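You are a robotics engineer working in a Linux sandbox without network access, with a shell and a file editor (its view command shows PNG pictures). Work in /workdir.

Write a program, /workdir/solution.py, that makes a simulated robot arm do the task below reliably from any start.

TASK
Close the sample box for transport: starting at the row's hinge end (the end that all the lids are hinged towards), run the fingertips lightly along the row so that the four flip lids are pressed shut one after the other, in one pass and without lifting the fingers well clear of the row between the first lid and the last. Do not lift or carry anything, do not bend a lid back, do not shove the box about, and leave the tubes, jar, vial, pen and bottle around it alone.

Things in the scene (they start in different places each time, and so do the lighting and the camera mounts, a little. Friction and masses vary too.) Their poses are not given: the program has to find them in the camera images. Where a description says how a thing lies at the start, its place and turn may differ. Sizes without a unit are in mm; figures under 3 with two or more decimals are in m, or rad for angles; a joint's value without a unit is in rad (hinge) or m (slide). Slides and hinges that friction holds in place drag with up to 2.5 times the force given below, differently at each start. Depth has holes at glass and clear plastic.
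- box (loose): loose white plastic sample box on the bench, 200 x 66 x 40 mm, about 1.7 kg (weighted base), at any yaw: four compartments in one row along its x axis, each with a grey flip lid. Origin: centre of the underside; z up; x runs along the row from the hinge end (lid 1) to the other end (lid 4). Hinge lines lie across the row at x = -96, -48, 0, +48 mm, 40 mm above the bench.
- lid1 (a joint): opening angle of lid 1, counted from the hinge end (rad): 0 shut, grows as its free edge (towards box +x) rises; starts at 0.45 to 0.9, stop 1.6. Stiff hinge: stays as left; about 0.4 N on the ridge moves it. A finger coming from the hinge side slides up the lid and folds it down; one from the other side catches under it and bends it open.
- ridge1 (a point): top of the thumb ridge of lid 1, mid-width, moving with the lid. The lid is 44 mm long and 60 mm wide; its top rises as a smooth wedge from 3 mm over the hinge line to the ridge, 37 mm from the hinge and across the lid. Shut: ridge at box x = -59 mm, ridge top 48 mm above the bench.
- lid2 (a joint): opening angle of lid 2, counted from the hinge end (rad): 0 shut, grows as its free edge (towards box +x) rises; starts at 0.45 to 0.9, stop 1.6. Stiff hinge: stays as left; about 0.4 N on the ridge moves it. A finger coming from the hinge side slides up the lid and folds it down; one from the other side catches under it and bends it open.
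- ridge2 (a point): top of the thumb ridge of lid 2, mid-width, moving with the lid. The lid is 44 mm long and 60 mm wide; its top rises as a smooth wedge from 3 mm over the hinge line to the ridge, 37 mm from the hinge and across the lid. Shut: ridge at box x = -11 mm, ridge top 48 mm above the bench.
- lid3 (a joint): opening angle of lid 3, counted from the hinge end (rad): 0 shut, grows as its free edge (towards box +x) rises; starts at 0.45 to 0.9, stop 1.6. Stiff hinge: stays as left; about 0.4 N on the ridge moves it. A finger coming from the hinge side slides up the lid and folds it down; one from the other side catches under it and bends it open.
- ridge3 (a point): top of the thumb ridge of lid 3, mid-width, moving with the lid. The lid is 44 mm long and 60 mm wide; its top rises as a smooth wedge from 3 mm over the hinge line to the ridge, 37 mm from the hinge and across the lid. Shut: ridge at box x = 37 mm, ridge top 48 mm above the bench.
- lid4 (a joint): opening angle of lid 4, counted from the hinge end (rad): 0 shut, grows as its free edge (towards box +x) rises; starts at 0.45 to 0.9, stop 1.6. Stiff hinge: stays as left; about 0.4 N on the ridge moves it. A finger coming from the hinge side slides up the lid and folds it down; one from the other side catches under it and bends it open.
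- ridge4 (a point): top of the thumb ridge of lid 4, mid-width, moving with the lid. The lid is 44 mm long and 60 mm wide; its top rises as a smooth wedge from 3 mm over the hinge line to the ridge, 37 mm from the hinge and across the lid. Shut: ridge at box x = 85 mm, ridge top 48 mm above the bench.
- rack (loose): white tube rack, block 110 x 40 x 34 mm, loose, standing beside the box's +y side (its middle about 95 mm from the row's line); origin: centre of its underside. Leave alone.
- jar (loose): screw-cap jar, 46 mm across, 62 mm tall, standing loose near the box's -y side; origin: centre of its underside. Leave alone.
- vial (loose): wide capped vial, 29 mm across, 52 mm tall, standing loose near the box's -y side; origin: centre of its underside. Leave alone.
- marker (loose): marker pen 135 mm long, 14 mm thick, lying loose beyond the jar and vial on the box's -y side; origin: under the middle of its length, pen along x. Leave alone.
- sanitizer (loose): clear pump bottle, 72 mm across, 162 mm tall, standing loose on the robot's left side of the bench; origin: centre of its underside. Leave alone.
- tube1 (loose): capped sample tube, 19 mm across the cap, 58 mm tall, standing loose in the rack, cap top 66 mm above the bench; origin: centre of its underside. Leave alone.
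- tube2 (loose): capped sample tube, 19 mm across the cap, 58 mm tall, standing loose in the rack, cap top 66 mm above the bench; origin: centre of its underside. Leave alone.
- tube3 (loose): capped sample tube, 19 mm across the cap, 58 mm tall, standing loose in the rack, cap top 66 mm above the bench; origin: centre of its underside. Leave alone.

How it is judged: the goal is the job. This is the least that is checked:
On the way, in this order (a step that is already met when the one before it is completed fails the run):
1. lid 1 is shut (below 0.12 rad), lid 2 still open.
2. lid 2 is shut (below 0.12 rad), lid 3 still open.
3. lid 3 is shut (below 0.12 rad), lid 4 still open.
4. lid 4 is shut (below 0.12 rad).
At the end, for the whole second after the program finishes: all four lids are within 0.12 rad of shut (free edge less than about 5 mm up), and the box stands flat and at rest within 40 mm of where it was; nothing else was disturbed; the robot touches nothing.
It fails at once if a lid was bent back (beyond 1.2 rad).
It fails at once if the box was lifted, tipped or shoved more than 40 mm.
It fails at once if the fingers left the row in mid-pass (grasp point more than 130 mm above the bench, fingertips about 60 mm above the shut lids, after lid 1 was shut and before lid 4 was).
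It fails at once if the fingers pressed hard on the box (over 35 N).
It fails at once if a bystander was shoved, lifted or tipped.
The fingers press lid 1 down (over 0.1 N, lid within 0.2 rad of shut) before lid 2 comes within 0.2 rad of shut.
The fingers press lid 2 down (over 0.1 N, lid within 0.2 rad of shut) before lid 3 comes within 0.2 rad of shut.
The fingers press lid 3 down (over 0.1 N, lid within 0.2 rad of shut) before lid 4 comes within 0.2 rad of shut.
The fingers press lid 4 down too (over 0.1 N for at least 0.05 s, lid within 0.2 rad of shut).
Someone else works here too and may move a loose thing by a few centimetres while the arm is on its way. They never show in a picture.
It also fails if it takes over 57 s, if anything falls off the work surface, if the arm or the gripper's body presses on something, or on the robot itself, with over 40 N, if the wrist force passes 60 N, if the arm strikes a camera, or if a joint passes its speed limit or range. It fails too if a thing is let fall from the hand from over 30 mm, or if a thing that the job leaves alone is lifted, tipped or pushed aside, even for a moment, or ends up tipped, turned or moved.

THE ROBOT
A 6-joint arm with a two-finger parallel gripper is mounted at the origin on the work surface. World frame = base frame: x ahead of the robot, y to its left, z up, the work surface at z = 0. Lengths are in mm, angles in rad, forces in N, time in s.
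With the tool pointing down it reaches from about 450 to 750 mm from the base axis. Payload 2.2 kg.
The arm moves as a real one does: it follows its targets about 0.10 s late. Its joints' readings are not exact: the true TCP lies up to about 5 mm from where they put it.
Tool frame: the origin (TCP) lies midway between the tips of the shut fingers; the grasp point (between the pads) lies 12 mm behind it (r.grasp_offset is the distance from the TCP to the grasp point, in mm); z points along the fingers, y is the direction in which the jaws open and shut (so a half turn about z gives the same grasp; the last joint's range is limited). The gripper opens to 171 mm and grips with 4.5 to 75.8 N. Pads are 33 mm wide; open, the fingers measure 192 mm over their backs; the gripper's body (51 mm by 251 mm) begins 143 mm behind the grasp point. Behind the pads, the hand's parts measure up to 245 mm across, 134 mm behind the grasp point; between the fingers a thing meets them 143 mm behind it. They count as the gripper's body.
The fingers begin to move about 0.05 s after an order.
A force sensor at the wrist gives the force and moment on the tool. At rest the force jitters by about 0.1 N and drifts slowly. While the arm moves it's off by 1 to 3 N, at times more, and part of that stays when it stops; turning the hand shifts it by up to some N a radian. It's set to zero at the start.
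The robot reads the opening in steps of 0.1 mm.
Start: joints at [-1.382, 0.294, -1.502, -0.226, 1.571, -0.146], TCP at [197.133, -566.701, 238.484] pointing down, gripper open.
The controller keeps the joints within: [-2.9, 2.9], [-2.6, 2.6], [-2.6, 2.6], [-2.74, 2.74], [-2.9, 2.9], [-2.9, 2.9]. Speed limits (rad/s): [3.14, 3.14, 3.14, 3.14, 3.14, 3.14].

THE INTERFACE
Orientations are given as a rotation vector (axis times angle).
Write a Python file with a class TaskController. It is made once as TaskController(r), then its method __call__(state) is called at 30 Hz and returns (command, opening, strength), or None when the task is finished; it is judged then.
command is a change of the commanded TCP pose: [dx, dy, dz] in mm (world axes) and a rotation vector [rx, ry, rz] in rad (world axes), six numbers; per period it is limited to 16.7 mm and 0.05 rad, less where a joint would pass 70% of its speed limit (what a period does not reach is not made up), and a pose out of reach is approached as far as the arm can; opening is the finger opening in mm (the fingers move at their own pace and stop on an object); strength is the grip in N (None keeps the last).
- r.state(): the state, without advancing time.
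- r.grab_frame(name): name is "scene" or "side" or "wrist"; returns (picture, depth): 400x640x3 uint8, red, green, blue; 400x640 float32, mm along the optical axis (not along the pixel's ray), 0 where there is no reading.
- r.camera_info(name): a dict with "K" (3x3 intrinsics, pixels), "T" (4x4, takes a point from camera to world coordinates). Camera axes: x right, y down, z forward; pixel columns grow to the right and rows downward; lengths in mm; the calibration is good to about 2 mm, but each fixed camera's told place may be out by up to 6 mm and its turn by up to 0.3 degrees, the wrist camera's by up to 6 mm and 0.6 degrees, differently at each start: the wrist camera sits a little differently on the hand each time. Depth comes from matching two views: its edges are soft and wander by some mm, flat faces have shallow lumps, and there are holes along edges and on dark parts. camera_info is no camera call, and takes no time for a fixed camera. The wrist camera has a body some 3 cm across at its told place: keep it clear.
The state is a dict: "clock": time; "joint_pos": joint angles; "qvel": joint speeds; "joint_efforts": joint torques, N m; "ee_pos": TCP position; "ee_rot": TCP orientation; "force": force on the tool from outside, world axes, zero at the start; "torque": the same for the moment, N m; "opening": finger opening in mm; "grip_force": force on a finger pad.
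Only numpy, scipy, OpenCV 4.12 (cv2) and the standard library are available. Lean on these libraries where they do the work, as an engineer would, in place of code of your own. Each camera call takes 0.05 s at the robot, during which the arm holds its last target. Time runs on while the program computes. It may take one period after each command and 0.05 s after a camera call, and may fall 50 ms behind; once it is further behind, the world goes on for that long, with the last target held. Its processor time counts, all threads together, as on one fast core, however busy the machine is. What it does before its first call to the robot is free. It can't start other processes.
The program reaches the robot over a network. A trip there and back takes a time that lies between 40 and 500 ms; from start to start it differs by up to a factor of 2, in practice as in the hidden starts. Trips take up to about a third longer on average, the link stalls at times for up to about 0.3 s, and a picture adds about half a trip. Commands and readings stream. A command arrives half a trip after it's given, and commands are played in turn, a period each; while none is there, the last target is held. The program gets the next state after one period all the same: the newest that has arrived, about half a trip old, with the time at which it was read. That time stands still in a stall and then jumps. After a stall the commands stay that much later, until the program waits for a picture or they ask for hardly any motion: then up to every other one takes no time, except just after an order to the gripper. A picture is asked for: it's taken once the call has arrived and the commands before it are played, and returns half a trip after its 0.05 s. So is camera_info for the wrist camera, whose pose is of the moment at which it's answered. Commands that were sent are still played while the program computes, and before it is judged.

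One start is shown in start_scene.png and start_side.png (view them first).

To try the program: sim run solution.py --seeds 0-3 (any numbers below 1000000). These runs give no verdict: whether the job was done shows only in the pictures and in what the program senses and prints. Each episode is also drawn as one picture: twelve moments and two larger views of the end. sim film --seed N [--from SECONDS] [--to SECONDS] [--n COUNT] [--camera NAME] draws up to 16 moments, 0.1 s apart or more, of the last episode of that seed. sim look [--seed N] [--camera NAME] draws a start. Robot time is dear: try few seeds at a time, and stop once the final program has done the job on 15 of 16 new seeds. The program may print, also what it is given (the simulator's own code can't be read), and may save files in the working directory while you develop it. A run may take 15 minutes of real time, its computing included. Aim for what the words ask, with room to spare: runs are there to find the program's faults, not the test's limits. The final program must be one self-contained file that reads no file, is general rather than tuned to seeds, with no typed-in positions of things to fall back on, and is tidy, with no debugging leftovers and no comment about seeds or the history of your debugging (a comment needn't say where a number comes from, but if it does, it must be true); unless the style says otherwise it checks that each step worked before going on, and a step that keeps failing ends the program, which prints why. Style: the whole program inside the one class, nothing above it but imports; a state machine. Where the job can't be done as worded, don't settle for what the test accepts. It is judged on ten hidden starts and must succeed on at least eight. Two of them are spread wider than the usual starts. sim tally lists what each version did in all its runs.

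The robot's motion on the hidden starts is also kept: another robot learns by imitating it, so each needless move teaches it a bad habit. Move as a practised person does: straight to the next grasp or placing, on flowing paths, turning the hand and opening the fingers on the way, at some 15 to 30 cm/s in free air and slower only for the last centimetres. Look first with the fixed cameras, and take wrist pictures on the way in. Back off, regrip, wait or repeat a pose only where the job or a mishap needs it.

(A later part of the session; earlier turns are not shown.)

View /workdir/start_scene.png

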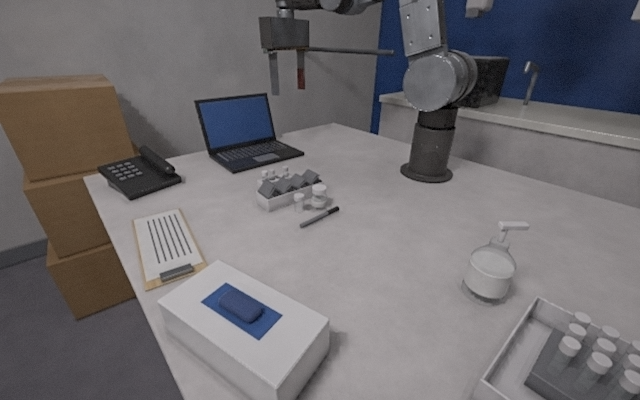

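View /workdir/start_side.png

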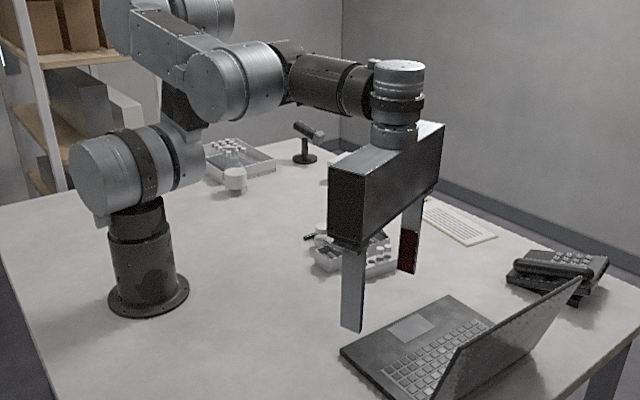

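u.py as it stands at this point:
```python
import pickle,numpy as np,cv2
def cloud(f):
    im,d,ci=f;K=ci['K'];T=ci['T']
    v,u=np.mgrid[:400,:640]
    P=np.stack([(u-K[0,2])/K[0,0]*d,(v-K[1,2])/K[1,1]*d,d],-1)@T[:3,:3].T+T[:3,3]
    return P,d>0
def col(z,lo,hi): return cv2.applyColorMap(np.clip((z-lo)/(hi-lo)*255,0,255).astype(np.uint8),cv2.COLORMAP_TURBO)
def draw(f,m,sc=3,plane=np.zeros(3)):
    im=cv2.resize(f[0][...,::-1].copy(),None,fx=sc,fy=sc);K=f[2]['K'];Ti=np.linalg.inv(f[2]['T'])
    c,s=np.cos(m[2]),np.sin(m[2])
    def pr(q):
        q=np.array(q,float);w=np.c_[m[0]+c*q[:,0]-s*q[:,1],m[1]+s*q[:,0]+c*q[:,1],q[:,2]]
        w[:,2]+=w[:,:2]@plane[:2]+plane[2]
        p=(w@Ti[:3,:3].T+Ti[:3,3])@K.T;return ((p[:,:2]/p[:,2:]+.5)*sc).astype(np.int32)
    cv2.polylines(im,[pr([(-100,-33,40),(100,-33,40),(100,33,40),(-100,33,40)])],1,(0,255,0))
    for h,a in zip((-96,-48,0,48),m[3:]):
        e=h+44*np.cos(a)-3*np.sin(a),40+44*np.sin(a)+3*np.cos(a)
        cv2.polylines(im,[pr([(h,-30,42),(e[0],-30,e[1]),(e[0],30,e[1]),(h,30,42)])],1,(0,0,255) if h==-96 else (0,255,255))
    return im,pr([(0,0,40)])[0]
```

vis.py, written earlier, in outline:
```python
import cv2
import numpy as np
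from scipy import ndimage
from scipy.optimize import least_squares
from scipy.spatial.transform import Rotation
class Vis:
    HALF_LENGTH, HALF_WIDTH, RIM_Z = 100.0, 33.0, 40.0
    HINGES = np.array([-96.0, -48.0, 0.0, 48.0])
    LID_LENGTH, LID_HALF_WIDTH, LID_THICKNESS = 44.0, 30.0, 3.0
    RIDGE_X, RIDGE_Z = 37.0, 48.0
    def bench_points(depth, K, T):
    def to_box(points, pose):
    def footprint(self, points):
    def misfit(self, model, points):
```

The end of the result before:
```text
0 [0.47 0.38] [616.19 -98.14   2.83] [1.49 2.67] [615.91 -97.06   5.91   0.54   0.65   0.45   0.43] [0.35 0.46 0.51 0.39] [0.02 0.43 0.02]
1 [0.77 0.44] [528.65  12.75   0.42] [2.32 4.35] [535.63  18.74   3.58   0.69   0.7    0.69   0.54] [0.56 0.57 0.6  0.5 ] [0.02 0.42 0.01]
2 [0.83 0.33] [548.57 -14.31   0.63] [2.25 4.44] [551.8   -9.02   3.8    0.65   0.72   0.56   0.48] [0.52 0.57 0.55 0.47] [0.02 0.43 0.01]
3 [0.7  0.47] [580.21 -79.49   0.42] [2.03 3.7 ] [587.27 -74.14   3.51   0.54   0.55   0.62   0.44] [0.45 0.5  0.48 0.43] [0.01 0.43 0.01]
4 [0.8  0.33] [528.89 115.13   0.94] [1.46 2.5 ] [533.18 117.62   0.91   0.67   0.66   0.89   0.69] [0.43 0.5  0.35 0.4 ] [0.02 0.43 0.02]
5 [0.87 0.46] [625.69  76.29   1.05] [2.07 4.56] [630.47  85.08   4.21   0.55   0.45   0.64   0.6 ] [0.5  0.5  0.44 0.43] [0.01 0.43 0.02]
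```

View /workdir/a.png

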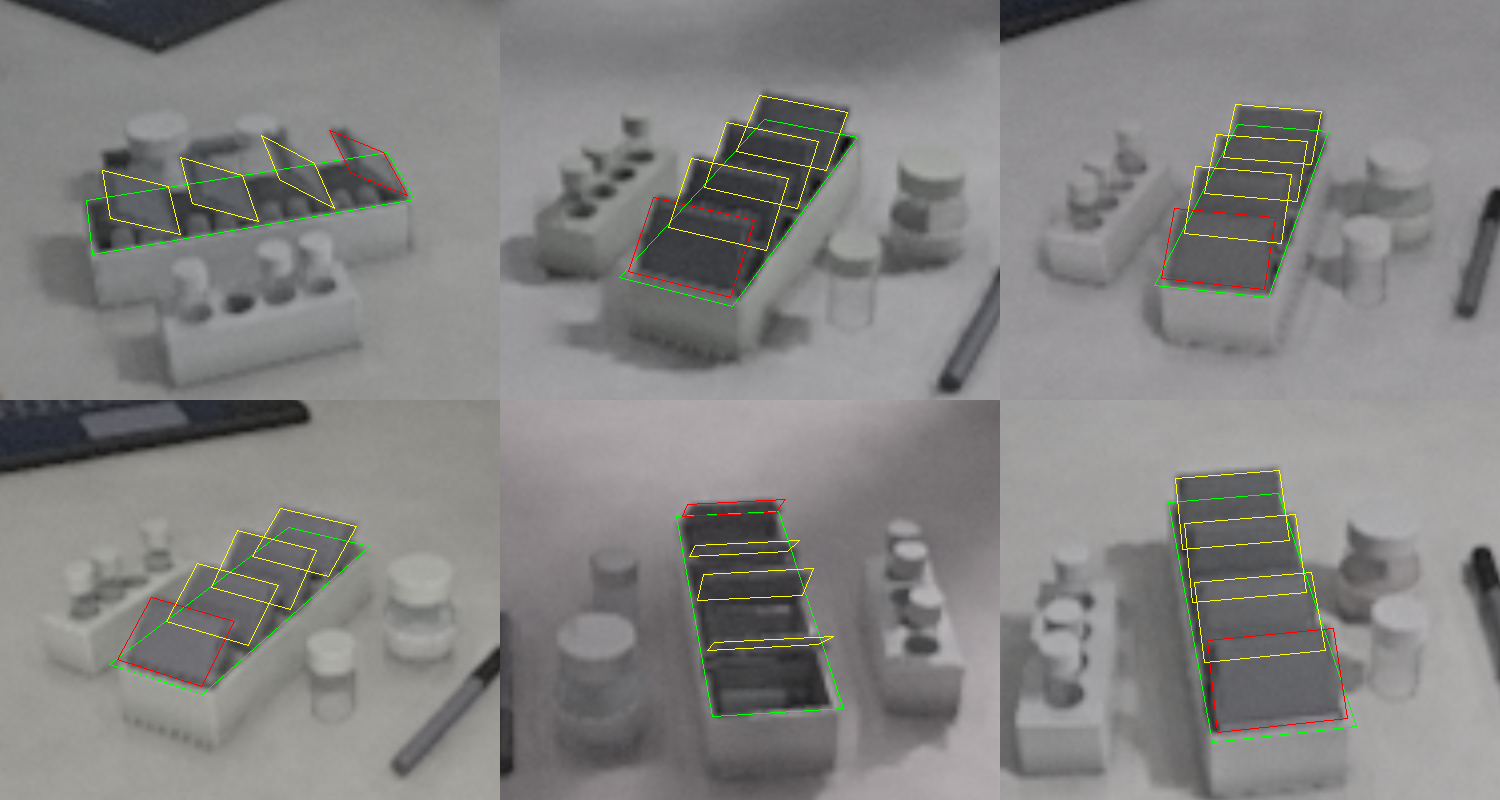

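```bash
cd /workdir; cp vis.py exp.py; cat >> exp.py <<'E'

import pickle
class TaskController(Vis):
    def __init__(s,r): s.r=r; s.g=None; s.log=[]; s.fr={}
    def __call__(s,st):
        s.st=st
        if s.g is None:
            s.p=st['ee_pos'].copy(); s.R=Rotation.from_rotvec(st['ee_rot']); s.g=s.run(); s.ph=0
        try: p,R=next(s.g)
        except StopIteration:
            pickle.dump((s.log,s.fr,s.m),open('d/e%d.pkl'%s.id,'wb')); return None
        c=np.r_[p-s.p,(R*s.R.inv()).as_rotvec()]; s.p,s.R=p,R
        s.log.append((s.ph,st,p))
        return c,0.0,40.0
    def look(s,n,k):
        f=s.r.grab_frame(n); st=s.r.state(); f+=(s.r.camera_info(n),st,s.r.state()); s.fr[k]=f
        p,pl=s.bench_points(f[1],f[2]['K'],f[2]['T']); sc,pose=s.footprint(p)
        fs=sorted([s.fit(p,pose+[0,0,k],.68) for k in(0,np.pi)],key=lambda a:a[0]); print(k,sc,fs,pl)
        return fs[0][1]
    def go(s,p,R,T):
        p0,R0=s.p,s.R; rv=(R*R0.inv()).as_rotvec(); n=int(T*30); s.ph+=1
        for i in range(1,n+1):
            a=.5-.5*np.cos(np.pi*i/n); yield p0+a*(p-p0),Rotation.from_rotvec(a*rv)*R0
    def w(s,x,z): return np.array([s.m[0]+x*np.cos(s.m[2]),s.m[1]+x*np.sin(s.m[2]),z])
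    def run(s):
        s.m=s.look('scene','scene'); s.id=int(s.m[0]); print('id',s.id)
        y0=np.arctan2(*s.R.as_matrix()[1::-1,0])+.7
        yaw=y0+(s.m[2]+np.pi/2-y0+np.pi/2)%np.pi-np.pi/2
        R=Rotation.from_euler('xz',[np.pi,yaw])
        yield from s.go(s.w(-125,115),R,3.6)
        s.m=s.look('wrist','w1')
        yield from s.go(s.p,R,.3)
        off=s.p-s.st['ee_pos']; print('off',off,(R*Rotation.from_rotvec(s.st['ee_rot']).inv()).as_rotvec())
        yield from s.go(s.w(-110,58)+off,R,.8)
        yield from s.go(s.w(-60,58)+off,R,1)
        yield from s.go(s.p,R,.4)
        f0=s.st['force'][2]; s.ph+=1
        for i in range(120):
            if s.st['force'][2]-f0>3: break
            yield s.p-[0,0,.17],R
        yield from s.go(s.p,R,.5)
        yield from s.go(s.p+[0,0,1.5],R,1)
        q=s.w(95,0)+off; q[2]=s.p[2]
        yield from s.go(q,R,3.5)
        yield from s.go(s.w(115,115),R,1)
        s.look('wrist','w2')
E
sim run exp.py --seeds 0-1; ls d pics
```

```text
seed 0: ran (16.89 s, 0.95 s of it while the program computed)
  peaks (forces smoothed over 0.04 s; joint_speed as a share of its limit): {'wrist_N': 5.4, 'joint_speed': 0.27}
  printed:
    scene 0.4705128 [(np.float64(1.4934814666824816), array([ 6.15911349e+02, -9.70551187e+01,  5.90775813e+00,  5.41251148e-01,
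            6.45185148e-01,  4.54684274e-01,  4.30459491e-01])), (np.float64(2.667656891736892), array([ 6.27108567e+02, -9.94753579e+01,  2.80610681e+00,  3.48647827e-01,
            4.58200999e-01,  5.14586558e-01,  3.89558398e-01]))] [-4.64174225e-03  2.59159443e-03  5.84423100e+00]
    id 615
    w1 0.7601049 [(np.float64(1.3508806439213308), array([ 6.20380249e+02, -8.31574637e+01,  5.93258001e+00,  5.60932208e-01,
            6.97045672e-01,  4.68545658e-01,  3.98940485e-01])), (np.float64(4.057244262282387), array([ 6.30857203e+02, -8.73669605e+01,  2.78253005e+00,  3.73933694e-01,
            4.40313905e-01,  5.22052284e-01,  4.74416935e-01]))] [0.00278862 0.00382136 0.19486737]
    off [ -1.17241019   6.30263327 -10.84056335] [ 2.04062647e-02 -1.18290124e-02  1.50213063e-05]
    w2 0.8484965 [(np.float64(1.6360038604572906), array([ 6.29419137e+02, -9.02745301e+01,  2.79162229e+00,  2.03767562e-01,
            1.92883735e-01,  2.21575335e-01,  2.20184605e-01])), (np.float64(4.026045009109888), array([ 6.16333693e+02, -8.56593480e+01,  5.92944833e+00,  3.59075010e-01,
            1.95063424e+00,  2.40329517e+00,  3.24347479e-01]))] [ 0.00705215  0.00611354 -2.21203909]
seed 1: ran (18.48 s, 0.9 s of it while the program computed)
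  peaks (forces smoothed over 0.04 s; joint_speed as a share of its limit): {'wrist_N': 10.34, 'joint_speed': 0.22}
  printed:
    scene 0.7676118 [(np.float64(2.3160472960491267), array([535.62694344,  18.74079046,   3.57983679,   0.69054273,
             0.69628957,   0.69078617,   0.53727272])), (np.float64(4.349486027798132), array([5.30847212e+02, 1.64657493e+01, 4.38984821e-01, 5.58981729e-01,
           5.74575660e-01, 6.01119008e-01, 5.01853509e-01]))] [ 5.77298744e-04  1.67595140e-03 -6.23706899e+00]
    id 535
    w1 0.77645916 [(np.float64(1.5291041275023676), array([538.24224957,  30.13569432,   3.59984498,   0.69362744,
             0.6824106 ,   0.69687239,   0.75579067])), (np.float64(4.162234874768281), array([5.30083357e+02, 2.59649534e+01, 4.58571299e-01, 5.02994078e-01,
           5.60695218e-01, 5.38912642e-01, 5.71380886e-01]))] [-0.00642666  0.00636067  4.14873774]
    off [ -1.19784248   6.35952981 -10.87726968] [2.26273263e-02 6.70605582e-03 6.33338468e-05]
    w2 0.54966736 [(np.float64(1.0962266578876851), array([ 4.09108185e+02, -3.31338035e+01,  3.60644039e+00,  1.97861684e-01,
            8.39245529e-01,  7.32076780e-01,  5.62686987e-01])), (np.float64(3.2375166577883046), array([ 4.01201949e+02, -3.71725202e+01,  4.63708526e-01,  4.78786093e-01,
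            5.84972520e-01,  6.33236655e-01,  1.09427045e-01]))] [-0.00595982  0.01046291  5.79292142]
seed 0 drawn, picture: /workdir/pics/film_8_0.png
seed 1 drawn, picture: /workdir/pics/film_8_1.png
2 run
d:
e535.pkl
e615.pkl
s0.pkl
s1.pkl
s2.pkl
s3.pkl
s4.pkl
s5.pkl

pics:
film_8_0.png
film_8_1.png
```

```bash
cd /workdir; cat > t2.py <<'E'
from u import *;from vis import *
np.set_printoptions(precision=1,suppress=True,linewidth=200)
V=Vis();rows=[]
for k in (615,535):
    log,fr,m=pickle.load(open(f'd/e{k}.pkl','rb'))
    for i,(ph,st,p) in enumerate(log):
        if i%(12 if ph==1 else 4)==0: print(ph,'%.2f'%st['clock'],np.ravel(V.to_box(p[None],m)),np.ravel(V.to_box(st['ee_pos'][None],m)),np.ravel(V.to_box(st['force'][None],[0,0,m[2]])),st['opening'],1000*Rotation.from_rotvec(st['ee_rot']).as_matrix()[:2,2])
    for n in('w1','w2'):
        P,mk=cloud(fr[n][:3]);c=col(P[...,2],-10,130);c[~mk]=0
        rows.append(np.hstack([fr[n][0][...,::-1],c]))
cv2.imwrite('a.png',np.vstack(rows))
E
python3 t2.py
```

View /workdir/a.png

View /workdir/pics/film_8_1.png

```text
1 0.00 [-234.7 -593.9  227.6] [-234.7 -594.   227.6] [0. 0. 0.] 171.462 [-4.3 23.1]
1 1.20 [-230.8 -573.5  223.7] [-233.1 -594.2  231.3] [ 0.2  0.4 -0.2] 151.47 [-2.6 13.8]
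1 1.59 [-220.7 -520.4  213.4] [-225.7 -567.8  231.9] [-0.4  0.3  0.5] 101.79599999999999 [-0.4  0.2]
1 2.01 [-205.7 -441.   198.1] [-213.7 -504.5  220.3] [ 1.6 -0.6 -0.1] 48.858 [-0.9 -3.3]
1 2.41 [-187.5 -345.   179.5] [-197.5 -419.4  204.5] [ 2.6  0.2 -0.5] 1.632 [-1.4 -7.9]
1 2.79 [-168.4 -243.9  159.9] [-179.5 -325.1  186.7] [ 3.2  0.4 -1.5] 0.408 [ -2.2 -12.2]
1 3.20 [-150.6 -149.9  141.8] [-159.7 -222.8  167.9] [ 3.6 -1.1 -0.4] 0.408 [ -2.2 -16.9]
1 3.60 [-136.3  -74.3  127.1] [-143.8 -132.4  149.3] [ 3.7 -0.5 -1.8] 0.408 [ -6.7 -17.3]
1 3.98 [-127.2  -26.3  117.9] [-131.2  -65.8  136.3] [ 4.4 -0.7  0.4] 0.408 [ -8.8 -18.9]
2 4.41 [-124.4  -11.5  115. ] [-122.8  -23.7  127.7] [ 4.9 -0.4 -0.2] 0.408 [-10.7 -20. ]
2 5.17 [-124.4  -11.5  115. ] [-121.1  -17.1  125.9] [ 5.5 -1.5 -0.4] 0.408 [-11.8 -20.4]
2 5.30 [-124.4  -11.5  115. ] [-121.1  -17.   125.8] [ 5.5 -1.2 -0.4] 0.408 [-11.8 -20.4]
3 5.43 [-123.6  -10.3  110.5] [-121.1  -17.   125.8] [ 5.5 -1.2 -0.4] 0.408 [-11.8 -20.4]
3 5.57 [-121.6   -7.2   98. ] [-121.   -17.   125.8] [ 5.2 -1.6 -0.1] 0.408 [-11.6 -20.5]
3 5.69 [-118.8   -3.    81.1] [-118.4  -15.9  124.3] [ 6.  -1.2  2. ] 0.408 [ -6.3 -22. ]
3 5.83 [-116.     1.3   64.1] [-117.4  -12.9  110.6] [ 6.1 -1.8 -0.3] 0.408 [ -9.4 -21.1]
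3 5.96 [-114.     4.4   51.7] [-115.3   -9.    94.5] [ 6.4 -0.7  0.6] 0.408 [-11.  -20.7]
3 6.10 [-113.3    5.5   47.2] [-113.1   -4.8   76.3] [ 5.9 -0.3  0.1] 0.408 [-13.4 -20.1]
4 6.23 [-111.1    5.5   47.2] [-111.5   -1.6   62.6] [ 5.2 -1.6 -0.8] 0.408 [-15.  -19.7]
4 6.37 [-105.     5.5   47.2] [-110.9   -0.2   56.8] [ 5.5 -1.1 -1.1] 0.408 [-15.5 -19.6]
4 6.49 [-96.    5.5  47.2] [-108.7    0.1   58.1] [ 4.4 -1.3 -0.9] 0.408 [-11.5 -20.6]
4 6.62 [-85.7   5.5  47.2] [-102.5    0.6   59. ] [ 4.9 -1.1  0. ] 0.408 [ -9.4 -20.9]
4 6.77 [-75.8   5.5  47.2] [-93.8   0.3  58.2] [ 5.3 -1.4 -0.7] 0.408 [-11.3 -20.5]
4 6.90 [-68.    5.5  47.2] [-83.8   0.2  57.8] [ 4.2 -1.3  1.2] 0.408 [-12.2 -20.1]
4 7.03 [-63.8   5.5  47.2] [-73.8   0.1  57.6] [ 5.9 -1.6  0.2] 0.408 [-12.4 -20.1]
5 7.17 [-63.3   5.5  47.2] [-65.5   0.   57.9] [ 5.8 -0.4  0.9] 0.408 [-11.6 -20.3]
5 7.28 [-63.3   5.5  47.2] [-61.3   0.   57.8] [ 6.1 -1.  -0.5] 0.408 [-11.9 -20.2]
5 7.43 [-63.3   5.5  47.2] [-60.2   0.1  57.8] [ 5.6 -1.1 -0.3] 0.408 [-12.  -20.2]
6 7.57 [-63.3   5.5  46.8] [-60.3   0.   57.8] [ 5.8 -1.  -0.4] 0.408 [-12.3 -20.1]
6 7.69 [-63.3   5.5  46.1] [-60.3   0.   57.8] [ 5.8 -1.  -0.3] 0.408 [-12.3 -20.1]
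6 7.83 [-63.3   5.5  45.5] [-60.1   0.   57.8] [ 5.7 -1.  -0.1] 0.408 [-12.1 -20.2]
6 7.97 [-63.3   5.5  44.8] [-60.1   0.1  57.2] [ 5.6 -1.1 -0.3] 0.408 [-12.1 -20.2]
6 8.09 [-63.3   5.5  44.1] [-59.7   0.1  56.7] [ 5.6 -0.8 -0.1] 0.408 [-11.4 -20.3]
6 8.23 [-63.3   5.5  43.4] [-59.5   0.1  56.2] [ 5.5 -1.1  0.4] 0.408 [-10.8 -20.5]
6 8.36 [-63.3   5.5  42.7] [-59.4   0.1  55.5] [ 5.9 -1.5  0.6] 0.408 [-10.6 -20.6]
6 8.50 [-63.3   5.5  42.1] [-59.3   0.1  55. ] [ 7.  -0.9  1. ] 0.408 [-10.  -20.7]
6 8.62 [-63.3   5.5  41.4] [-59.1   0.1  54.5] [ 7.9 -1.2  1.3] 0.408 [ -9.6 -20.8]
6 8.77 [-63.3   5.5  40.7] [-58.9   0.1  53.9] [ 9.2 -0.7  1.9] 0.408 [ -9.2 -20.9]
6 8.90 [-63.3   5.5  40. ] [-58.8   0.1  53.3] [10.1 -0.8  2.4] 0.51 [ -8.8 -21. ]
7 9.03 [-63.3   5.5  40. ] [-59.3  -0.1  52.2] [10.  -1.7  2.8] 0.408 [-10.3 -21.1]
7 9.16 [-63.3   5.5  40. ] [-60.   -0.2  51. ] [ 9.9 -1.3  1.9] 0.408 [-12.  -20.7]
7 9.30 [-63.3   5.5  40. ] [-60.   -0.2  50.8] [ 9.7 -1.5  1.9] 0.408 [-12.1 -20.7]
8 9.41 [-63.3   5.5  40. ] [-60.   -0.2  50.8] [ 9.6 -1.4  2. ] 0.408 [-12.1 -20.7]
8 9.57 [-63.3   5.5  40.1] [-60.   -0.2  50.8] [ 9.7 -1.5  2. ] 0.408 [-12.1 -20.7]
8 9.68 [-63.3   5.5  40.3] [-60.   -0.2  50.8] [ 9.7 -1.8  2. ] 0.408 [-12.1 -20.6]
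8 9.82 [-63.3   5.5  40.6] [-60.   -0.2  50.8] [ 9.7 -1.8  1.9] 0.408 [-12.1 -20.6]
8 9.97 [-63.3   5.5  40.9] [-60.   -0.2  50.8] [ 9.6 -2.   1.9] 0.408 [-12.1 -20.5]
8 10.10 [-63.3   5.5  41.2] [-60.1  -0.2  50.9] [10.2 -1.8  1.1] 0.51 [-12.3 -20.3]
8 10.22 [-63.3   5.5  41.4] [-60.3  -0.2  51.3] [ 9.7 -1.7  1.1] 0.51 [-12.5 -20.2]
8 10.36 [-63.3   5.5  41.5] [-60.4  -0.2  51.6] [10. -2.  1.] 0.51 [-12.7 -20.2]
9 10.50 [-63.    5.5  41.5] [-60.5  -0.1  51.8] [ 9.7 -1.9  1.1] 0.51 [-12.8 -20.2]
9 10.63 [-61.6   5.5  41.5] [-60.5  -0.1  51.9] [ 9.2 -2.2  0.8] 0.51 [-13.  -20.3]
9 10.77 [-59.1   5.5  41.5] [-60.5  -0.1  51.9] [ 7.4 -2.5  0.8] 0.408 [-13.5 -20.2]
9 10.89 [-55.6   5.5  41.5] [-60.    1.   51.9] [ 5.1 -1.   0.2] 0.408 [-13.7 -17.7]
9 11.03 [-51.1   5.5  41.5] [-57.    1.2  52. ] [ 5.4 -1.3  0.2] 0.408 [-12.8 -18.2]
9 11.15 [-45.6   5.5  41.5] [-53.7   1.   52.2] [ 5.  -1.2 -0.5] 0.408 [-12.2 -19.1]
9 11.29 [-39.3   5.5  41.5] [-49.1   0.6  52.1] [ 4.  -1.5  0.1] 0.408 [-12.4 -19.4]
9 11.43 [-32.3   5.5  41.5] [-43.5   0.3  51.9] [ 5.  -1.4 -1.1] 0.408 [-12.9 -19.6]
9 11.55 [-24.5   5.5  41.5] [-37.7   0.2  52.2] [ 4.7 -1.1 -0.2] 0.408 [-11.9 -20.1]
9 11.70 [-16.2   5.5  41.5] [-29.9   0.1  52.2] [ 5.  -1.6  0.3] 0.408 [-12.  -20.2]
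9 11.83 [-7.5  5.5 41.5] [-22.3   0.   52.2] [ 4.9 -1.6 -0.2] 0.408 [-12.  -20.2]
9 11.97 [ 1.5  5.5 41.5] [-14.    0.   52.2] [ 5.8 -1.2 -0.6] 0.408 [-11.9 -20.2]
9 12.10 [10.8  5.5 41.5] [-5.4  0.  52.1] [ 5.5 -1.1 -0.6] 0.408 [-12.2 -20.2]
9 12.23 [20.   5.5 41.5] [ 3.6  0.  52.1] [ 5.4 -0.9  0.1] 0.408 [-12.2 -20.2]
9 12.37 [29.2  5.5 41.5] [12.2  0.1 51.6] [ 4.2 -0.6 -0.7] 0.408 [-13.5 -19.7]
9 12.50 [38.2  5.5 41.5] [21.7  0.1 51.7] [ 4.5 -0.3 -0. ] 0.408 [-13.  -19.9]
9 12.63 [46.8  5.5 41.5] [30.9  0.  51.6] [ 4.7 -0.9  0.4] 0.408 [-13.  -19.9]
9 12.76 [55.   5.5 41.5] [39.3 -0.  51.4] [ 5.  -1.2  0.3] 0.408 [-13.2 -19.9]
9 12.90 [62.6  5.5 41.5] [48.5 -0.  51.2] [ 5.4 -1.1 -0.6] 0.408 [-13.5 -19.9]
9 13.03 [69.4  5.5 41.5] [55.9 -0.  51. ] [ 4.7 -1.7  0.1] 0.408 [-14.1 -19.6]
9 13.15 [75.5  5.5 41.5] [63.   0.  50.7] [ 5.3 -1.2 -0.2] 0.408 [-14.6 -19.5]
9 13.30 [80.8  5.5 41.5] [71.7  0.  51.8] [ 5.6 -1.  -0.3] 0.408 [-12.5 -20.1]
9 13.43 [85.   5.5 41.5] [78.   0.  52.1] [ 5.  -0.9  0.3] 0.408 [-12.  -20.2]
9 13.57 [88.3  5.5 41.5] [83.3 -0.  52.1] [ 5.3 -0.9 -0.5] 0.408 [-12.2 -20.3]
9 13.69 [90.5  5.5 41.5] [87.4  0.  52.1] [ 5.6 -0.8 -0.2] 0.408 [-12.1 -20.3]
9 13.82 [91.6  5.5 41.5] [90.9  0.  52.2] [ 5.3 -1.3 -0.3] 0.408 [-12.  -20.3]
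10 13.97 [92.   5.5 42.3] [93.4  0.  52.2] [ 5.1 -1.2  0.2] 0.408 [-12.  -20.3]
10 14.10 [94.   5.  48.5] [94.7  0.  52.3] [ 5.3 -0.9  0.1] 0.408 [-11.9 -20.3]
10 14.22 [97.6  4.1 59.9] [94.8  0.  52.4] [ 5.3 -0.8 -0.5] 0.408 [-12.8 -20. ]
10 14.35 [102.2   3.   74.4] [94.9 -0.4 54.8] [ 5.3 -0.9 -1.7] 0.408 [-16.7 -18.9]
10 14.49 [107.    1.9  89.6] [99.8 -1.2 67.8] [ 5.4 -0.6 -0.1] 0.408 [-12.8 -20. ]
10 14.63 [111.2   0.9 102.8] [105.2  -2.3  83.8] [ 5.8 -1.4 -0.8] 0.408 [-11.  -20.6]
10 14.76 [114.    0.2 111.8] [109.8  -3.4  98.2] [ 5.4 -1.1  0.2] 0.408 [-10.5 -20.7]
10 14.89 [115.  -0. 115.] [114.4  -4.4 112.4] [ 5.6 -1.9 -0.6] 0.408 [ -9.5 -21. ]
1 0.00 [568.1 378.2 227.6] [568.3 378.2 227.6] [-0.  0.  0.] 171.462 [-4.3 23.1]
1 1.19 [544.  365.3 223.7] [566.2 379.4 231.8] [0.7 0.1 0.1] 150.45 [-2.5 12.5]
1 1.59 [481.5 331.9 213.4] [530.8 362.9 231.4] [ 0.4 -1.6 -0.6] 99.654 [-0.1  0.6]
1 1.99 [388.1 281.9 198.1] [460.3 325.3 220.5] [ 0.4 -0.3  0.1] 48.858 [ 1.  -2.8]
1 2.38 [275.  221.5 179.5] [362.8 273.2 205.2] [-0.6 -0.4  1.1] 1.938 [ 2.5 -7.3]
1 2.78 [156.  157.8 159.9] [247.  211.7 187.4] [-0.3 -0.5  2.9] 0.408 [  5.8 -12.7]
1 3.17 [ 45.3  98.7 141.8] [134.2 150.1 167.6] [-0.4  0.5  0.1] 0.408 [  4.8 -14.4]
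1 3.58 [-43.7  51.1 127.1] [ 25.4  91.5 148.9] [ 0.  -0.2 -1.6] 0.408 [  4.  -16.8]
1 3.98 [-100.2   20.9  117.9] [-57.2  47.4 134.7] [-0.5 -1.4 -0.4] 0.408 [  4.7 -19.6]
2 4.38 [-117.6   11.6  115. ] [-105.1   21.6  126.2] [-1.2 -1.   0.8] 0.408 [  4.2 -21.4]
2 5.19 [-117.6   11.6  115. ] [-115.9   17.9  126.1] [-0.6 -0.4  0.6] 0.408 [  7.  -22.6]
2 5.32 [-117.6   11.6  115. ] [-115.8   17.8  125.9] [-0.6 -0.4  0.6] 0.408 [  6.7 -22.6]
3 5.46 [-117.2   10.4  110.5] [-115.9   17.8  125.8] [-0.6 -0.4  0.4] 0.408 [  6.7 -22.6]
3 5.59 [-116.1    7.1   98. ] [-115.9   17.7  125.8] [-0.6 -0.4  0.5] 0.408 [  6.6 -22.6]
3 5.72 [-114.7    2.7   81.1] [-116.9   17.7  124.9] [-0.7 -0.3  1.5] 0.408 [ 10.3 -22.8]
3 5.86 [-113.2   -1.8   64.1] [-115.5   14.6  113.5] [-0.8  0.1  1.2] 0.408 [  8.9 -22.7]
3 5.98 [-112.1   -5.    51.7] [-113.3   10.2   97.1] [ 1.1 -0.2  0.1] 0.408 [  5.8 -22.6]
3 6.10 [-111.7   -6.2   47.1] [-111.8    6.    81.5] [-0.7 -0.9  0.3] 0.408 [  4.8 -22.5]
4 6.26 [-109.6   -6.2   47.1] [-109.6    1.1   63.5] [-1.1 -1.   0.3] 0.408 [  2.4 -22.4]
4 6.38 [-103.5   -6.2   47.1] [-109.1   -0.6   57.1] [-0.4 -0.8 -0.8] 0.408 [  2.8 -22.4]
4 6.53 [-94.5  -6.2  47.1] [-109.4   -0.3   58. ] [-1.4  0.1  0.7] 0.408 [  7.4 -22.4]
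4 6.66 [-84.1  -6.2  47.1] [-103.9   -0.5   58. ] [-0.7 -0.1  0.1] 0.408 [  6.9 -22.5]
4 6.79 [-74.2  -6.2  47.1] [-95.4  -0.2  58.2] [-0.2 -0.6 -0.5] 0.408 [  7.1 -22.6]
4 6.92 [-66.5  -6.2  47.1] [-86.5  -0.   58.4] [-0.3 -1.2  0. ] 0.408 [  7.4 -22.6]
4 7.06 [-62.3  -6.2  47.1] [-76.3   0.   59.1] [-2.1 -0.2  0.3] 0.408 [  9.1 -22.1]
5 7.17 [-61.7  -6.2  47.1] [-68.9   0.1  58.9] [-1.4 -1.3  0.3] 0.408 [  8.4 -22.3]
5 7.33 [-61.7  -6.2  47.1] [-61.7   0.   58.4] [-0.3 -0.1  0.9] 0.408 [  7.2 -22.5]
5 7.45 [-61.7  -6.2  47.1] [-60.2  -0.   58.2] [-1.  -0.3  0.9] 0.408 [  7.  -22.5]
6 7.58 [-61.7  -6.2  46.8] [-60.3   0.   58.2] [-0.9 -0.4  0.8] 0.408 [  7.1 -22.5]
6 7.72 [-61.7  -6.2  46.1] [-60.3   0.   58.2] [-1.  -0.3  0.8] 0.408 [  7.2 -22.5]
6 7.85 [-61.7  -6.2  45.4] [-60.3   0.   58.2] [-0.9 -0.6  0.9] 0.408 [  7.4 -22.5]
6 7.99 [-61.7  -6.2  44.7] [-60.2   0.   57.6] [ 0.4 -0.9  2.4] 0.408 [  7.3 -22.8]
6 8.12 [-61.7  -6.2  44.1] [-59.9   0.   56.5] [ 0.2 -0.3  1.8] 0.408 [  6.5 -23. ]
6 8.26 [-61.7  -6.2  43.4] [-60.    0.1  55.8] [ 0.5 -0.5  1.8] 0.408 [  6.6 -23. ]
6 8.38 [-61.7  -6.2  42.7] [-60.    0.1  55.2] [ 0.6 -0.5  2.2] 0.408 [  6.6 -23. ]
6 8.50 [-61.7  -6.2  42. ] [-60.    0.1  54.5] [ 0.3 -0.4  1.7] 0.408 [  6.6 -23. ]
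6 8.66 [-61.7  -6.2  41.3] [-60.2  -0.   53.8] [-0.1 -0.5  1.3] 0.408 [  7.1 -22.5]
6 8.79 [-61.7  -6.2  40.7] [-60.1  -0.   53.1] [-0.3 -0.4  1.3] 0.408 [  6.7 -22.6]
6 8.93 [-61.7  -6.2  40. ] [-60.   -0.1  52.3] [ 0.2 -0.6  1.3] 0.408 [  6.6 -22.6]
6 9.07 [-61.7  -6.2  39.3] [-60.1  -0.1  51.6] [-0.2 -0.4  1.3] 0.408 [  6.7 -22.5]
6 9.20 [-61.7  -6.2  38.6] [-60.1  -0.1  51. ] [-0.4 -0.3  1.5] 0.408 [  6.7 -22.4]
6 9.30 [-61.7  -6.2  37.9] [-60.1  -0.1  50.5] [-0.5 -0.5  1.3] 0.408 [  6.7 -22.4]
6 9.47 [-61.7  -6.2  37.3] [-60.1  -0.1  49.6] [-0.4 -0.5  1.2] 0.408 [  6.7 -22.3]
6 9.59 [-61.7  -6.2  36.6] [-60.1  -0.1  49. ] [-0.5 -0.5  1.4] 0.408 [  6.7 -22.3]
6 9.72 [-61.7  -6.2  35.9] [-60.1  -0.1  48.3] [-0.6 -0.2  1.3] 0.408 [  6.7 -22.3]
6 9.87 [-61.7  -6.2  35.2] [-60.1  -0.1  47.5] [-0.4 -0.3  1.3] 0.408 [  6.7 -22.3]
6 9.98 [-61.7  -6.2  34.5] [-60.1  -0.1  46.9] [-0.4 -0.5  1. ] 0.408 [  6.6 -22.3]
6 10.12 [-61.7  -6.2  33.9] [-60.   -0.1  46.2] [-0.3 -0.3  1.4] 0.408 [  6.6 -22.4]
6 10.26 [-61.7  -6.2  33.2] [-60.   -0.1  45.5] [-0.4 -0.2  1.4] 0.408 [  6.6 -22.4]
6 10.38 [-61.7  -6.2  32.5] [-60.   -0.1  44.9] [-0.3 -0.3  1.3] 0.408 [  6.6 -22.4]
7 10.53 [-61.7  -6.2  32. ] [-60.1  -0.1  44.3] [ 1.4 -1.1  4. ] 0.51 [  6.9 -22.5]
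7 10.66 [-61.7  -6.2  32. ] [-60.4   0.1  44.1] [ 3.3 -2.   7.7] 0.51 [  7.9 -22.7]
7 10.78 [-61.7  -6.2  32. ] [-60.8   0.5  44.1] [ 3.4 -2.2  9.3] 0.51 [  9.2 -23.1]
7 10.93 [-61.7  -6.2  32. ] [-60.8   0.5  44. ] [ 3.7 -1.9  9.6] 0.51 [  9.4 -23.1]
8 11.04 [-61.7  -6.2  32. ] [-60.9   0.5  44. ] [ 3.8 -1.9  9.6] 0.51 [  9.4 -23.1]
8 11.20 [-61.7  -6.2  32.1] [-60.9   0.5  44. ] [ 3.6 -1.9  9.6] 0.51 [  9.4 -23.1]
8 11.32 [-61.7  -6.2  32.4] [-60.9   0.5  44. ] [ 3.6 -1.9  9.6] 0.51 [  9.4 -23.1]
8 11.45 [-61.7  -6.2  32.7] [-60.9   0.5  44. ] [ 3.6 -1.9  9.6] 0.51 [  9.4 -23.1]
8 11.59 [-61.7  -6.2  33. ] [-60.9   0.5  44. ] [ 3.7 -1.9  9.5] 0.51 [  9.4 -23.1]
8 11.72 [-61.7  -6.2  33.2] [-60.8   0.5  44. ] [ 3.6 -1.9  9.6] 0.51 [  9.4 -23.1]
8 11.87 [-61.7  -6.2  33.4] [-60.8   0.5  44.1] [ 1.5 -0.9  7. ] 0.51 [  9.2 -23. ]
8 11.98 [-61.7  -6.2  33.5] [-60.8   0.5  44.2] [-0.1  0.1  4.9] 0.408 [  9.1 -22.9]
9 12.12 [-61.2  -6.2  33.5] [-60.7   0.4  44.4] [-2.5  1.3  2.7] 0.408 [  8.6 -22.8]
9 12.23 [-59.5  -6.2  33.5] [-60.5   0.2  44.4] [-2.7  0.9  2.4] 0.408 [  8.  -22.7]
9 12.39 [-56.8  -6.2  33.5] [-60.1   0.   44.5] [-3.   1.3  2.1] 0.408 [  7.5 -22.5]
9 12.53 [-53.   -6.2  33.5] [-59.   -0.4  44.7] [-3.7  0.3  3.6] 0.408 [  7.6 -21.6]
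9 12.65 [-48.3  -6.2  33.5] [-56.8  -0.5  44.9] [-4.  -0.2  4.5] 0.408 [  7.9 -21.2]
9 12.78 [-42.6  -6.2  33.5] [-53.3  -0.5  44.8] [-3.8 -0.1  4.6] 0.408 [  8.  -21.1]
9 12.92 [-36.1  -6.2  33.5] [-48.1  -0.4  44.1] [-5.7  0.2  5.1] 0.51 [  6.3 -21.6]
9 13.05 [-28.8  -6.2  33.5] [-43.6  -0.5  44.8] [-6.1 -1.1  2.9] 0.408 [  8.2 -20.7]
9 13.19 [-21.   -6.2  33.5] [-36.7  -0.3  44.8] [-4.9 -0.9  4.5] 0.408 [  7.9 -21.3]
9 13.31 [-12.6  -6.2  33.5] [-30.5  -0.2  44.8] [-6.  -0.8  4.5] 0.408 [  7.9 -21.7]
9 13.46 [-3.7 -6.2 33.5] [-21.7   0.   44.8] [-4.9  0.   5.3] 0.408 [  8.  -22.1]
9 13.59 [ 5.4 -6.2 33.5] [-13.4   0.1  44.9] [-4.6  0.   5.1] 0.408 [  8.  -22.3]
9 13.72 [14.6 -6.2 33.5] [-5.3  0.1 44.9] [-4.9 -0.4  4.9] 0.408 [  8.  -22.4]
9 13.86 [23.9 -6.2 33.5] [ 4.3  0.1 44.9] [-5.5 -0.3  4.4] 0.408 [  8.1 -22.5]
9 13.98 [33.  -6.2 33.5] [12.9  0.2 45. ] [-5.4 -0.7  5.9] 0.408 [  8.2 -22.5]
9 14.12 [41.9 -6.2 33.5] [22.3  0.2 45. ] [-5.7 -0.3  4.8] 0.408 [  8.2 -22.5]
9 14.25 [50.4 -6.2 33.5] [30.8  0.3 45. ] [-4.9  0.1  6.9] 0.408 [  8.3 -22.7]
9 14.40 [58.5 -6.2 33.5] [40.9  0.3 45.1] [-5.2 -0.5  6.1] 0.408 [  8.4 -22.8]
9 14.53 [65.9 -6.2 33.5] [49.5  0.3 45.1] [-5.1 -1.   5.1] 0.408 [  8.4 -22.9]
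9 14.66 [72.6 -6.2 33.5] [57.2  0.4 45.2] [-5.4 -0.1  5.5] 0.408 [  8.5 -23. ]
9 14.78 [78.5 -6.2 33.5] [64.4  0.4 45.2] [-5.2  0.1  5. ] 0.408 [  8.5 -23.1]
9 14.92 [83.5 -6.2 33.5] [71.3  0.4 45.2] [-5.1 -0.7  5.7] 0.408 [  8.7 -23.2]
9 15.06 [87.5 -6.2 33.5] [77.9  0.5 45.2] [-5.3 -0.7  5.7] 0.408 [  8.7 -23.2]
9 15.18 [90.5 -6.2 33.5] [82.9  0.5 45.3] [-4.9 -0.2  4.9] 0.408 [  8.7 -23.2]
9 15.33 [92.4 -6.2 33.5] [87.7  0.5 45.3] [-5.  -0.1  5.1] 0.408 [  8.8 -23.2]
9 15.46 [93.2 -6.2 33.5] [90.8  0.5 45.3] [-4.9 -0.3  5.4] 0.408 [  8.8 -23.2]
10 15.53 [93.8 -6.1 35.5] [92.2  0.5 45.3] [-5.  -0.6  5.3] 0.408 [  8.8 -23.2]
10 15.71 [96.1 -5.4 44. ] [94.2  0.5 45.3] [-4.7 -0.5  5.1] 0.408 [  8.9 -23.2]
10 15.85 [99.7 -4.4 57.7] [95.8  0.1 45.6] [-4.7  0.2  0.9] 0.408 [  5.9 -23.2]
10 15.99 [104.1  -3.1  74.2] [100.5  -0.3  51.3] [-0.4 -0.1 -0.7] 0.408 [ -1.4 -23.6]
10 16.11 [108.6  -1.8  90.8] [103.7   0.3  62.4] [ 0.6 -0.1 -1.1] 0.408 [ -1.2 -23.7]
10 16.26 [112.2  -0.8 104.5] [108.2   1.6  79.8] [-1.3 -0.9 -0.2] 0.408 [ -0.4 -23.9]
10 16.39 [114.5  -0.2 113. ] [112.3   3.2  96.9] [-1.5 -0.6  0.5] 0.408 [  1.3 -24.4]
```

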